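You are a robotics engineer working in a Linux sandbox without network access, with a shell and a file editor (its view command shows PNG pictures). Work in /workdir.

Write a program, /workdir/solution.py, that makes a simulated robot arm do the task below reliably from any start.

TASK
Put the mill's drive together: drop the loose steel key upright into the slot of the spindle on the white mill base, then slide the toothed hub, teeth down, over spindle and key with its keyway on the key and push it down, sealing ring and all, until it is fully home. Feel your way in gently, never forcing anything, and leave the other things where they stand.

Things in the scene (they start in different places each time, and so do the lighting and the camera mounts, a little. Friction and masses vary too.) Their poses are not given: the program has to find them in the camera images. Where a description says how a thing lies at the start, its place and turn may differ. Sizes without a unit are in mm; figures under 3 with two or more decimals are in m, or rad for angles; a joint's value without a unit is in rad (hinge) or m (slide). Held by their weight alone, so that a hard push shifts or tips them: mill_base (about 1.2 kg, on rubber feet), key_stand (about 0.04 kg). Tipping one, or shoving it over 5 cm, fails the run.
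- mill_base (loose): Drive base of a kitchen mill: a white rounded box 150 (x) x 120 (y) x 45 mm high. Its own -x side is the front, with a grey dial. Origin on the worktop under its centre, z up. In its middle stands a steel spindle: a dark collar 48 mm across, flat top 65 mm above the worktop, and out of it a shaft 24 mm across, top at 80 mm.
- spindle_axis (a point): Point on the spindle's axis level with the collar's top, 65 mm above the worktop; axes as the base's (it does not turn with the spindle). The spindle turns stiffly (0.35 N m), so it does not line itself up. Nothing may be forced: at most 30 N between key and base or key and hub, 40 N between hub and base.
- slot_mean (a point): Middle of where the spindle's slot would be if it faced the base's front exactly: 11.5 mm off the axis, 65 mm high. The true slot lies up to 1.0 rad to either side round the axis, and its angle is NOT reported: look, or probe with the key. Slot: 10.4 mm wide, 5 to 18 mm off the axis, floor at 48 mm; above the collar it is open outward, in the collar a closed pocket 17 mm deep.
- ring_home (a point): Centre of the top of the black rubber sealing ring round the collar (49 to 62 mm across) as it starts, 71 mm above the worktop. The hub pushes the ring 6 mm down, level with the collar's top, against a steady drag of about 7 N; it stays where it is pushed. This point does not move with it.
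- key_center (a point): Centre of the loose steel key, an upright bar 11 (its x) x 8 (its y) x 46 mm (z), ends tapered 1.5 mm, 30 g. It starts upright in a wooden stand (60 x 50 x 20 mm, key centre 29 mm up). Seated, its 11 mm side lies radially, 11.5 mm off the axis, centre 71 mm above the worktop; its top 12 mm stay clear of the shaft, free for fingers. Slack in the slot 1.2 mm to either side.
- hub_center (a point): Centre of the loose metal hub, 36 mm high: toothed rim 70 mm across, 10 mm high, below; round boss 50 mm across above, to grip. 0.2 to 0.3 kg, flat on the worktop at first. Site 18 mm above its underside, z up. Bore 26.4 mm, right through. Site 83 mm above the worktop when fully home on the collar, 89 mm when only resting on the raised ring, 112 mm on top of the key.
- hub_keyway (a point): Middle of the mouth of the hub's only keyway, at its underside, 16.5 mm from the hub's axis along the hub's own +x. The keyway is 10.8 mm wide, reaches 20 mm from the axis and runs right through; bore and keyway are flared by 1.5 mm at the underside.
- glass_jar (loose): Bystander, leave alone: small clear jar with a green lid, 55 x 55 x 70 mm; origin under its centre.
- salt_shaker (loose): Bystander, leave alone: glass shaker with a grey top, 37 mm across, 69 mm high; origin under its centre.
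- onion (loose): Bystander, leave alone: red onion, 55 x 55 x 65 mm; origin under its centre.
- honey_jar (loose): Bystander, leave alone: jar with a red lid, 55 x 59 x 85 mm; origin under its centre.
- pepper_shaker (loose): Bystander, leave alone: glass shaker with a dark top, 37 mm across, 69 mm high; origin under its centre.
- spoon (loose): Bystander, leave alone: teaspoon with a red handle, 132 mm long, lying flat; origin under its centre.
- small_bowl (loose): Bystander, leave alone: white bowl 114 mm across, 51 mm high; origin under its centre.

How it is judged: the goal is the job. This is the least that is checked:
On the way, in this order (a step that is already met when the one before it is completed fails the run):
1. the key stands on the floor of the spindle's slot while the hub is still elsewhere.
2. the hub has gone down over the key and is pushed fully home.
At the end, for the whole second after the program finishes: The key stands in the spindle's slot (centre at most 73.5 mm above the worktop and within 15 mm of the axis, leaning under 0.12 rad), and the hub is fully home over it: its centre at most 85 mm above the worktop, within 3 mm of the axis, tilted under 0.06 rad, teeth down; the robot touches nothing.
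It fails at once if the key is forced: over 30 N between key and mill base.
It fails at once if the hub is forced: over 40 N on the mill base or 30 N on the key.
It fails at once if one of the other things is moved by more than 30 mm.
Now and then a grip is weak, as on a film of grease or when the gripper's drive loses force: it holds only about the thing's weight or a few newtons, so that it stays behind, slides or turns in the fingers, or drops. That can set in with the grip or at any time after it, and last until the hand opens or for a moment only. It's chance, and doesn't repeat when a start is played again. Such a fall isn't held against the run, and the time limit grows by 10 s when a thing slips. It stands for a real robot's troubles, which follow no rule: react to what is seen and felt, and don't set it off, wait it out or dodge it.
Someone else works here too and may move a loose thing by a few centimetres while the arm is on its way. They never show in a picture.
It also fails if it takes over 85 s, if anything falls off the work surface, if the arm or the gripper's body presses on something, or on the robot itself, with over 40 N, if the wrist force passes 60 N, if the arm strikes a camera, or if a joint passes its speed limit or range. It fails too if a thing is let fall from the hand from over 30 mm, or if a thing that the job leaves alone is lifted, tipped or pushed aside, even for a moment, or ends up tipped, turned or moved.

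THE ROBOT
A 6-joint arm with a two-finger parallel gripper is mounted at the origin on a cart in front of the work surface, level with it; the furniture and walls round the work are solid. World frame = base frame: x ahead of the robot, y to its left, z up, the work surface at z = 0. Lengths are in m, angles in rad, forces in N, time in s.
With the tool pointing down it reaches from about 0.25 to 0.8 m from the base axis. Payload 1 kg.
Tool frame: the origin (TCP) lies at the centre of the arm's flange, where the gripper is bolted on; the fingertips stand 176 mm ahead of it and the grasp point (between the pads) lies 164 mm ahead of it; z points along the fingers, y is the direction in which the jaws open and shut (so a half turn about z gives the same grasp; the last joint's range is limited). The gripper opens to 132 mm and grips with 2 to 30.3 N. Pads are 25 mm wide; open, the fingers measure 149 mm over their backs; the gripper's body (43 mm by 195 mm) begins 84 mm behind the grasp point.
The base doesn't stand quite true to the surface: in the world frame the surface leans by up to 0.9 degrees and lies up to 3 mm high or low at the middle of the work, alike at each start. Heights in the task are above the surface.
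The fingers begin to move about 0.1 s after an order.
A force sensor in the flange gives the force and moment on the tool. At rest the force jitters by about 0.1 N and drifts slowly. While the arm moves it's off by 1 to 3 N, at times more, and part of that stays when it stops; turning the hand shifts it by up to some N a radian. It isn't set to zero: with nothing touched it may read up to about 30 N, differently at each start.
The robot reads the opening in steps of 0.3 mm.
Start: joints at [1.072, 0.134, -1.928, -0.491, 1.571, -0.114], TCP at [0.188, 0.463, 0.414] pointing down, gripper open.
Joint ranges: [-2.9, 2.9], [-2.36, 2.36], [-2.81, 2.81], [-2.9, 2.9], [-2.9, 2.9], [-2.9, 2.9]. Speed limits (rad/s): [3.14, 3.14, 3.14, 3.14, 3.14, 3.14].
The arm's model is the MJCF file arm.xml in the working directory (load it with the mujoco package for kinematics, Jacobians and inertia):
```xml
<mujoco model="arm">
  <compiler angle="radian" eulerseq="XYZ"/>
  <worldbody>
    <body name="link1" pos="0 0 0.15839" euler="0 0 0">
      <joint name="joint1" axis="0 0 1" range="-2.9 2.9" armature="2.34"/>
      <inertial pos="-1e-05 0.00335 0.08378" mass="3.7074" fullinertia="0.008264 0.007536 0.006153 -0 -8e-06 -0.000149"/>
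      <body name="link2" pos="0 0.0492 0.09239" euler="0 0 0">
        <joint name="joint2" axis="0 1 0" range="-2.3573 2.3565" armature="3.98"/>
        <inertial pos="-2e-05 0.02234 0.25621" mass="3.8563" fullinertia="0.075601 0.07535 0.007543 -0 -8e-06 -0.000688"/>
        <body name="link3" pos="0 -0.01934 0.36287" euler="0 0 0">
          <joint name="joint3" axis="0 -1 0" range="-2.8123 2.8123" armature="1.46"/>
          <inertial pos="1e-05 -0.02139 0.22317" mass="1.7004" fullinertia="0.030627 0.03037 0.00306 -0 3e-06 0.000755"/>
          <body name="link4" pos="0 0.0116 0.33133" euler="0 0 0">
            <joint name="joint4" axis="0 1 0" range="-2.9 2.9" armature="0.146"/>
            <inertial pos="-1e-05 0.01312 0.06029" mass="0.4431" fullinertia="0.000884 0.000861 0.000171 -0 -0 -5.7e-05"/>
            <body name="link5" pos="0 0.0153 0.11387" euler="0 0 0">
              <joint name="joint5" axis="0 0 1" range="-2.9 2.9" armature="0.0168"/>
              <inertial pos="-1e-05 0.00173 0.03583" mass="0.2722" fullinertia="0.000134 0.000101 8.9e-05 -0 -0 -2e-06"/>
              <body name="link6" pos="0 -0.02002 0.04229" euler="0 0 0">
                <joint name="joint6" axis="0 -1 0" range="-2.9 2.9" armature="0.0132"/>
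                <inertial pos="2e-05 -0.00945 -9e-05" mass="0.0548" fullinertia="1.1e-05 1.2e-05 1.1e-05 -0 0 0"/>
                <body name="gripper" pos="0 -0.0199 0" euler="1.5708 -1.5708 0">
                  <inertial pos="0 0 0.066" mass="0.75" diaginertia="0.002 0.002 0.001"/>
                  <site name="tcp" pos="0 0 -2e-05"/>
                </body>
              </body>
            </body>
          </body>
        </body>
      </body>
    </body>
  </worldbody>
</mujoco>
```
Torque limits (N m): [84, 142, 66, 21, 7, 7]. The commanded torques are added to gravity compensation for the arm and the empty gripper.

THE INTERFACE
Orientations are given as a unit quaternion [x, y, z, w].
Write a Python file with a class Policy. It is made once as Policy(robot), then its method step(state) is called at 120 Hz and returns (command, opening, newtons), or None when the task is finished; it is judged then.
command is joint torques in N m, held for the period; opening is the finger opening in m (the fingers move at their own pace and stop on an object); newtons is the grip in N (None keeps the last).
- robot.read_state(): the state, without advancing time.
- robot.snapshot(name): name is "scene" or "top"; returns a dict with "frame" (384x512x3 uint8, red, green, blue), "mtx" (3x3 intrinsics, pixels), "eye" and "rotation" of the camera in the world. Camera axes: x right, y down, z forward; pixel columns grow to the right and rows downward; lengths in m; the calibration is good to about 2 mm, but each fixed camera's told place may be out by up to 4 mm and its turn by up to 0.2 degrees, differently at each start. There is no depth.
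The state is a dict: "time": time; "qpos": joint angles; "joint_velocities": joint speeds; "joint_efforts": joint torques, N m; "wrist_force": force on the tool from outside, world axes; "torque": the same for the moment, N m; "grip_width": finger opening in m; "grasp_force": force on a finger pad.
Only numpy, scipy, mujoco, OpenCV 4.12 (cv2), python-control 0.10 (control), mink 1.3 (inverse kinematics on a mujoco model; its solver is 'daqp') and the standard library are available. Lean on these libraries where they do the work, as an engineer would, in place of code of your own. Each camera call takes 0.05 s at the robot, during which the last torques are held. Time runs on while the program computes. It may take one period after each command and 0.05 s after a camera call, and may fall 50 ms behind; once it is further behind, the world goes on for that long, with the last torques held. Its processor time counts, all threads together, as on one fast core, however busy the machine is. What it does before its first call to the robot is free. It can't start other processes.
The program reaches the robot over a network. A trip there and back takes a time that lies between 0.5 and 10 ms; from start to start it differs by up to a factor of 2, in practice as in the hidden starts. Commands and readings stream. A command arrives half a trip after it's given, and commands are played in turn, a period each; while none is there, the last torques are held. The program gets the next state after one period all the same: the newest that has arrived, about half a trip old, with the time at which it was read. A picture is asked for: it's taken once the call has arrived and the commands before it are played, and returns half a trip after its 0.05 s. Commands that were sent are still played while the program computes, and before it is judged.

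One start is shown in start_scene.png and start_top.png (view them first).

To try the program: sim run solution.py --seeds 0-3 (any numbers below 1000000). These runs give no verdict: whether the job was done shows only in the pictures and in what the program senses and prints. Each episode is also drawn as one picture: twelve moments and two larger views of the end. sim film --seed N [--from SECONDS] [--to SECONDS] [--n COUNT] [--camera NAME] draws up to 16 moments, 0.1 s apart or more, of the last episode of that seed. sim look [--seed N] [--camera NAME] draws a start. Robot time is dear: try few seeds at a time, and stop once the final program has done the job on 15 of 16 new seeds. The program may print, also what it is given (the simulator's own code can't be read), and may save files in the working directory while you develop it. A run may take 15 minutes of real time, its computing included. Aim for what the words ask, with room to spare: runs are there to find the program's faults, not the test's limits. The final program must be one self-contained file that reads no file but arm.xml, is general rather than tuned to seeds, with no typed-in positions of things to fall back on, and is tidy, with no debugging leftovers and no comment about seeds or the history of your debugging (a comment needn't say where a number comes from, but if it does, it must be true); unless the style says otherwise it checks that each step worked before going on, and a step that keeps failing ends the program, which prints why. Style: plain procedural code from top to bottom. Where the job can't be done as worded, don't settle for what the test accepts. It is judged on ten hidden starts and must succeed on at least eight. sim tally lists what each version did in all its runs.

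View /workdir/start_scene.png

View /workdir/start_top.png

```bash
cd /workdir; ls -la; cat arm.xml; sim --help; sim run --help; sim look --help; sim film --help; nproc
```

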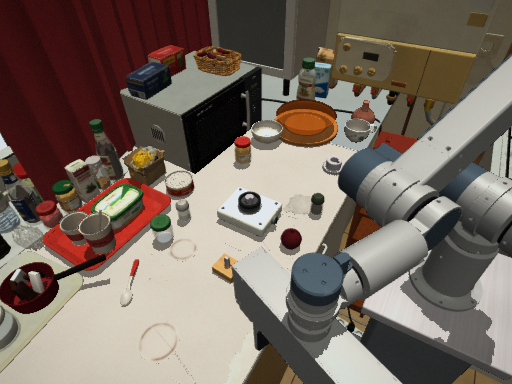

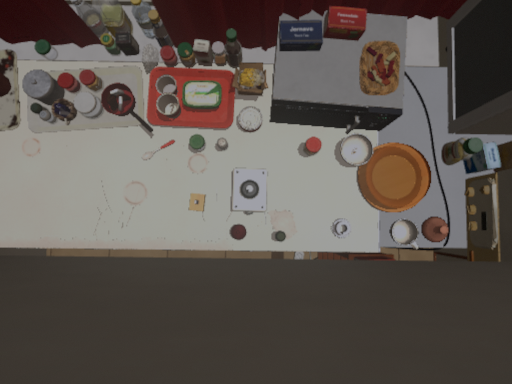

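```text
total 528
drwxr-xr-x  3 agent agent   4096 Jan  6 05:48 .
drwxr-xr-x 23 root  root    4096 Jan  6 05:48 ..
-rw-r--r--  1 agent agent   2075 Jan  1  1970 arm.xml
drwxr-xr-x  2 agent agent   4096 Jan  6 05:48 pics
-rw-r--r--  1 agent agent 309046 Jan  1  1970 start_scene.png
-rw-r--r--  1 agent agent 210452 Jan  1  1970 start_top.png
<mujoco model="arm">
  <compiler angle="radian" eulerseq="XYZ"/>
  <worldbody>
    <body name="link1" pos="0 0 0.15839" euler="0 0 0">
      <joint name="joint1" axis="0 0 1" range="-2.9 2.9" armature="2.34"/>
      <inertial pos="-1e-05 0.00335 0.08378" mass="3.7074" fullinertia="0.008264 0.007536 0.006153 -0 -8e-06 -0.000149"/>
      <body name="link2" pos="0 0.0492 0.09239" euler="0 0 0">
        <joint name="joint2" axis="0 1 0" range="-2.3573 2.3565" armature="3.98"/>
        <inertial pos="-2e-05 0.02234 0.25621" mass="3.8563" fullinertia="0.075601 0.07535 0.007543 -0 -8e-06 -0.000688"/>
        <body name="link3" pos="0 -0.01934 0.36287" euler="0 0 0">
          <joint name="joint3" axis="0 -1 0" range="-2.8123 2.8123" armature="1.46"/>
          <inertial pos="1e-05 -0.02139 0.22317" mass="1.7004" fullinertia="0.030627 0.03037 0.00306 -0 3e-06 0.000755"/>
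          <body name="link4" pos="0 0.0116 0.33133" euler="0 0 0">
            <joint name="joint4" axis="0 1 0" range="-2.9 2.9" armature="0.146"/>
            <inertial pos="-1e-05 0.01312 0.06029" mass="0.4431" fullinertia="0.000884 0.000861 0.000171 -0 -0 -5.7e-05"/>
            <body name="link5" pos="0 0.0153 0.11387" euler="0 0 0">
              <joint name="joint5" axis="0 0 1" range="-2.9 2.9" armature="0.0168"/>
              <inertial pos="-1e-05 0.00173 0.03583" mass="0.2722" fullinertia="0.000134 0.000101 8.9e-05 -0 -0 -2e-06"/>
              <body name="link6" pos="0 -0.02002 0.04229" euler="0 0 0">
                <joint name="joint6" axis="0 -1 0" range="-2.9 2.9" armature="0.0132"/>
                <inertial pos="2e-05 -0.00945 -9e-05" mass="0.0548" fullinertia="1.1e-05 1.2e-05 1.1e-05 -0 0 0"/>
                <body name="gripper" pos="0 -0.0199 0" euler="1.5708 -1.5708 0">
                  <inertial pos="0 0 0.066" mass="0.75" diaginertia="0.002 0.002 0.001"/>
                  <site name="tcp" pos="0 0 -2e-05"/>
                </body>
              </body>
            </body>
          </body>
        </body>
      </body>
    </body>
  </worldbody>
</mujoco>usage: sim [-h] {run,look,film,tally} ...

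positional arguments:
  {run,look,film,tally}

options:
  -h, --help            show this help message and exit
usage: sim run [-h] [--seeds SEEDS] [--film] program

positional arguments:
  program

options:
  -h, --help     show this help message and exit
  --seeds SEEDS
  --film
usage: sim look [-h] [--seed SEED] [--camera CAMERA]

options:
  -h, --help       show this help message and exit
  --seed SEED
  --camera CAMERA
usage: sim film [-h] [--seed SEED] [--from START] [--to STOP] [--n N]
                [--camera CAMERA]

options:
  -h, --help       show this help message and exit
  --seed SEED
  --from START
  --to STOP
  --n N
  --camera CAMERA
4
```

```bash
cd /workdir; for s in 0 1 2 3; do sim look --seed $s; done; ls pics; python -c "
import cv2
a=cv2.imread('start_top.png');b=cv2.imread('start_scene.png');print(a.shape,b.shape)
cv2.imwrite('/tmp/a.png',cv2.resize(a[110:260,130:390],None,fx=5,fy=5,interpolation=cv2.INTER_CUBIC))
cv2.imwrite('/tmp/b.png',cv2.resize(b[110:310,120:380],None,fx=5,fy=5,interpolation=cv2.INTER_CUBIC))
"; sim tally
```

View /tmp/a.png

View /tmp/b.png

```text
picture: /workdir/pics/look_1.png
picture: /workdir/pics/look_2.png
picture: /workdir/pics/look_3.png
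picture: /workdir/pics/look_4.png
look_1.png
look_2.png
look_3.png
look_4.png
(384, 512, 3) (384, 512, 3)
no runs yet
```

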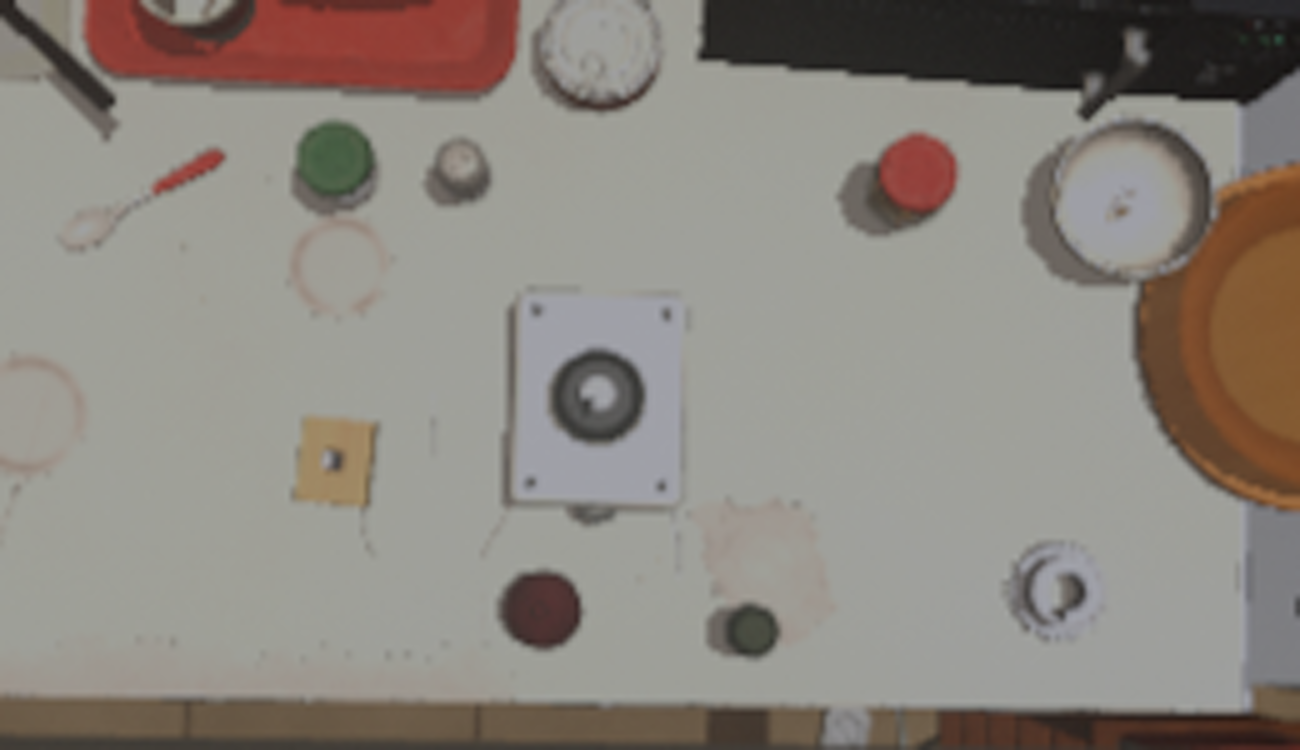

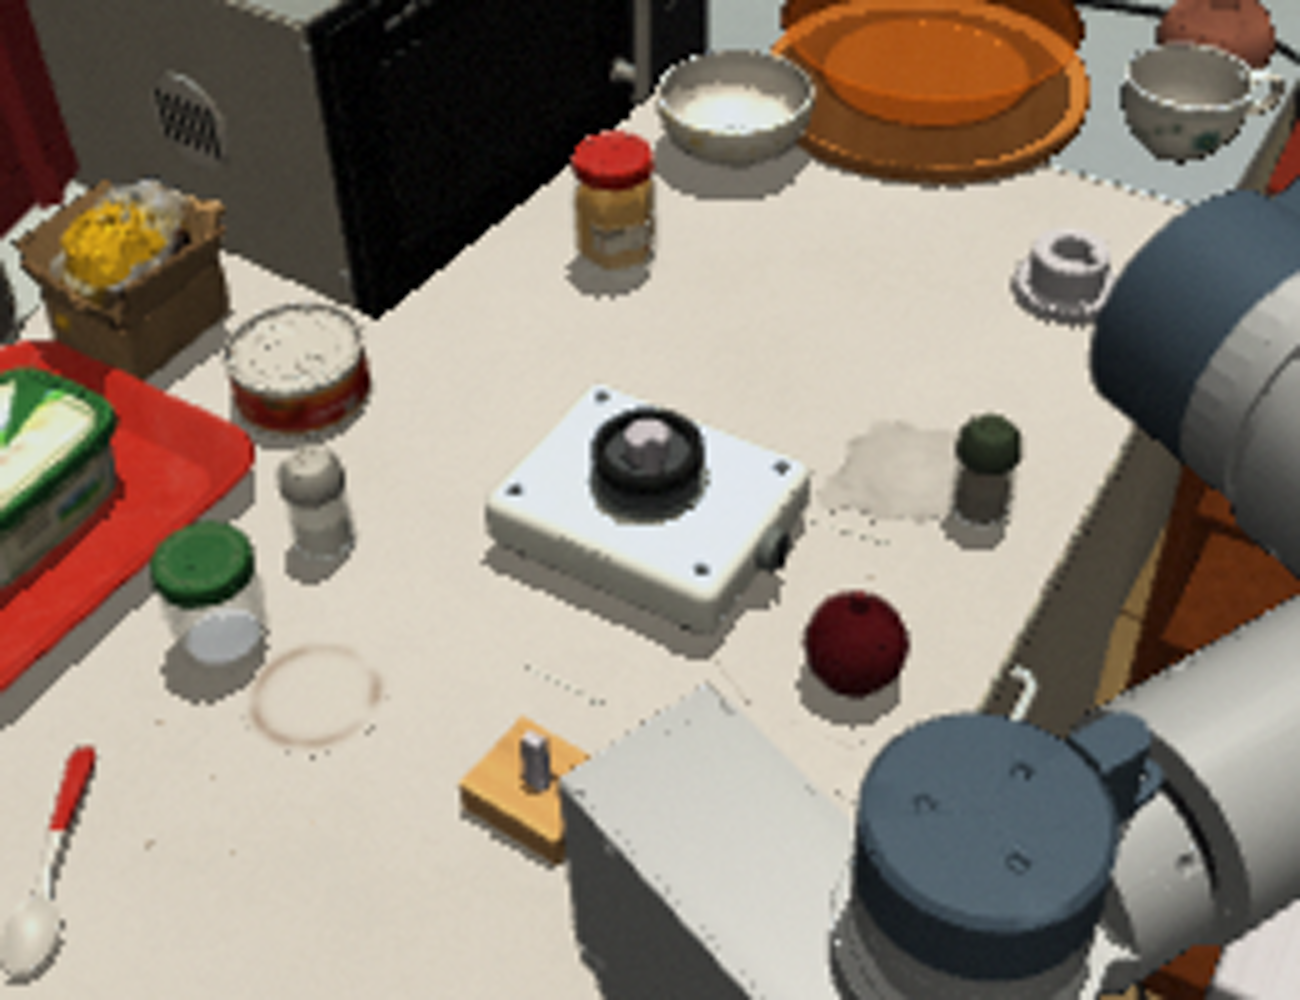

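View /workdir/pics/look_1.png

View /workdir/pics/look_2.png

View /workdir/pics/look_3.png

View /workdir/pics/look_4.png

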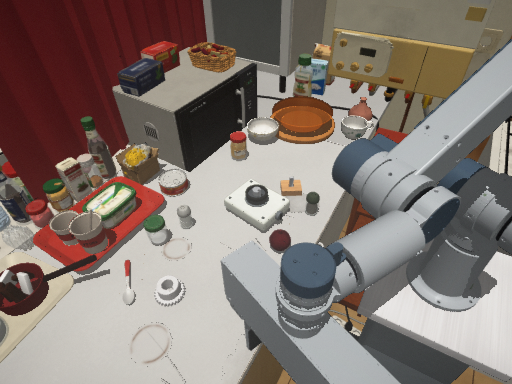

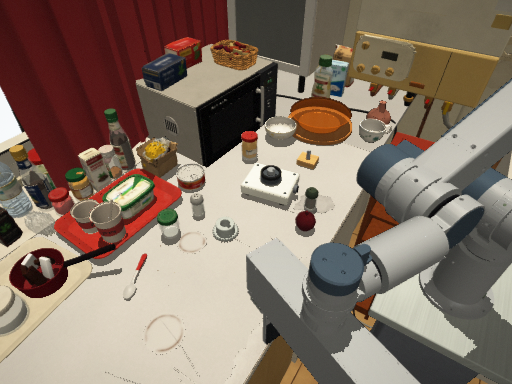

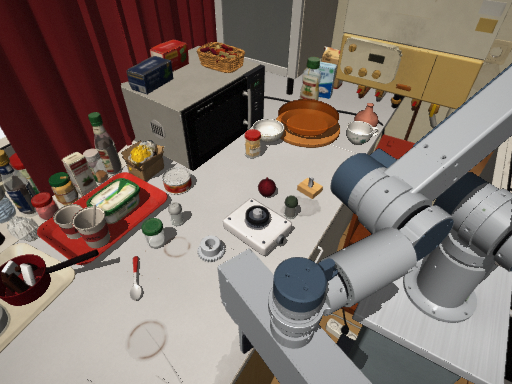

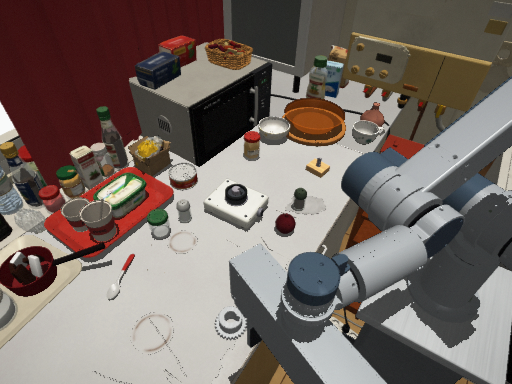

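```bash
cd /workdir; mkdir -p dev data; cat > dev/probe0.py <<'E'
import numpy as np, pickle, time, os
class Policy:
    def __init__(s, robot):
        s.r=robot; s.n=0
    def step(s, st):
        if s.n==0:
            print(st, [a for a in dir(s.r) if not a.startswith('_')])
            out=[]
            for n in ['top','scene','top','scene']:
                d=s.r.snapshot(n); out.append(d)
                print(n,{k:v for k,v in d.items() if k!='frame'})
            pickle.dump(out,open('data/p0.pkl','wb'))
        s.n+=1
        if s.n>5: print(st); return None
        return np.zeros(6),0.1,10
E
sim run dev/probe0.py --seeds 0; ls pics data
```

```text
seed 0: ran (1.57 s)
  peaks (forces smoothed over 0.04 s; joint_speed as a share of its limit): {'wrist_N': 0.05, 'joint_speed': 0.0}
  printed:
    {'time': 0.0, 'qpos': array([ 1.07218888,  0.13447097, -1.9293248 , -0.49061058,  1.57079573,
           -0.11381128]), 'joint_velocities': array([ 6.17710417e-04, -3.57106153e-04, -1.24766436e-03, -5.16989465e-04,
           -1.03335949e-03, -4.14339105e-05]), 'joint_efforts': array([ 1.28995774e-01, -1.21721584e+01,  9.59418137e+00, -1.94766836e+00,
            7.66897992e-03,  2.07799009e-03]), 'wrist_force': array([ 2.68978087,  4.66918803, -7.78895789]), 'torque': array([ 0.11347674, -0.15250289, -0.05075916]), 'grasp_force': 0.0, 'grip_width': 0.13192} ['Unreachable', 'read_state', 'snapshot']
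    top {'mtx': array([[385.79740595,   0.        , 258.80702806],
           [  0.        , 385.79740595, 187.92924618],
           [  0.        ,   0.        ,   1.        ]]), 'eye': array([0.42650876, 0.06361744, 1.38497209]), 'rotation': array([ 0.70818792, -0.70493385,  0.03232472, -0.02220917])}
    scene {'mtx': array([[343.65404587,   0.        , 252.60473719],
           [  0.        , 343.65404587, 192.5913579 ],
           [  0.        ,   0.        ,   1.        ]]), 'eye': array([0.14163211, 0.61413122, 0.70438125]), 'rotation': array([-0.23060944,  0.88481816, -0.38905248,  0.11204591])}
    top {'mtx': array([[385.79740595,   0.        , 258.80702806],
           [  0.        , 385.79740595, 187.92924618],
           [  0.        ,   0.        ,   1.        ]]), 'eye': array([0.42650876, 0.06361744, 1.38497209]), 'rotation': array([ 0.70818792, -0.70493385,  0.03232472, -0.02220917])}
    scene {'mtx': array([[343.65404587,   0.        , 252.60473719],
           [  0.        , 343.65404587, 192.5913579 ],
           [  0.        ,   0.        ,   1.        ]]), 'eye': array([0.14163211, 0.61413122, 0.70438125]), 'rotation': array([-0.23060944,  0.88481816, -0.38905248,  0.11204591])}
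    {'time': 0.2583, 'qpos': array([ 1.07220149,  0.13447568, -1.92932841, -0.49061967,  1.57079048,
           -0.11379948]), 'joint_velocities': array([ 0.00082057,  0.00047802, -0.00070096,  0.0002554 ,  0.00091482,
           -0.00063055]), 'joint_efforts': array([ 1.19207073e-01, -1.22667289e+01,  9.59681840e+00, -1.91359653e+00,
            5.19819777e-03, -2.50295505e-03]), 'wrist_force': array([ 2.63569753,  4.77199811, -7.70439247]), 'torque': array([ 0.11967377, -0.14896468, -0.04531746]), 'grasp_force': 0.0, 'grip_width': 0.13192}
seed 0 drawn, picture: /workdir/pics/film_1_0.png
1 run
data:
p0.pkl

pics:
film_1_0.png
look_1.png
look_2.png
look_3.png
look_4.png
```

```bash
cd /workdir; python -c "
import cv2,pickle,numpy as np
from scipy.spatial.transform import Rotation as R
d=pickle.load(open('data/p0.pkl','rb'))
for i in (0,1):
  a=d[i]['frame'].astype(float);b=d[i+2]['frame'].astype(float);print((a-b).std(),np.abs(a-b).max()); print(R.from_quat(d[i]['rotation']).as_matrix())
a=d[0]['frame'][...,::-1]
cv2.imwrite('/tmp/a.png',cv2.resize(a[130:250,130:330],None,fx=8,fy=8,interpolation=cv2.INTER_NEAREST))
a=d[1]['frame'][...,::-1]
cv2.imwrite('/tmp/b.png',cv2.resize(a[170:310,140:330],None,fx=8,fy=8,interpolation=cv2.INTER_NEAREST))
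"
```

View /tmp/a.png

View /tmp/b.png

View /workdir/pics/film_1_0.png

```text
0.7972950432997599 9.0
[[ 0.00404677 -0.99701547  0.07709594]
 [-0.99988709 -0.00515005 -0.01411705]
 [ 0.01447197 -0.07703011 -0.99692373]]
1.4674904348758664 49.0
[[-0.86853    -0.32091135  0.37771886]
 [-0.49527831  0.59091491 -0.63680371]
 [-0.01884217 -0.74015908 -0.67216777]]
```

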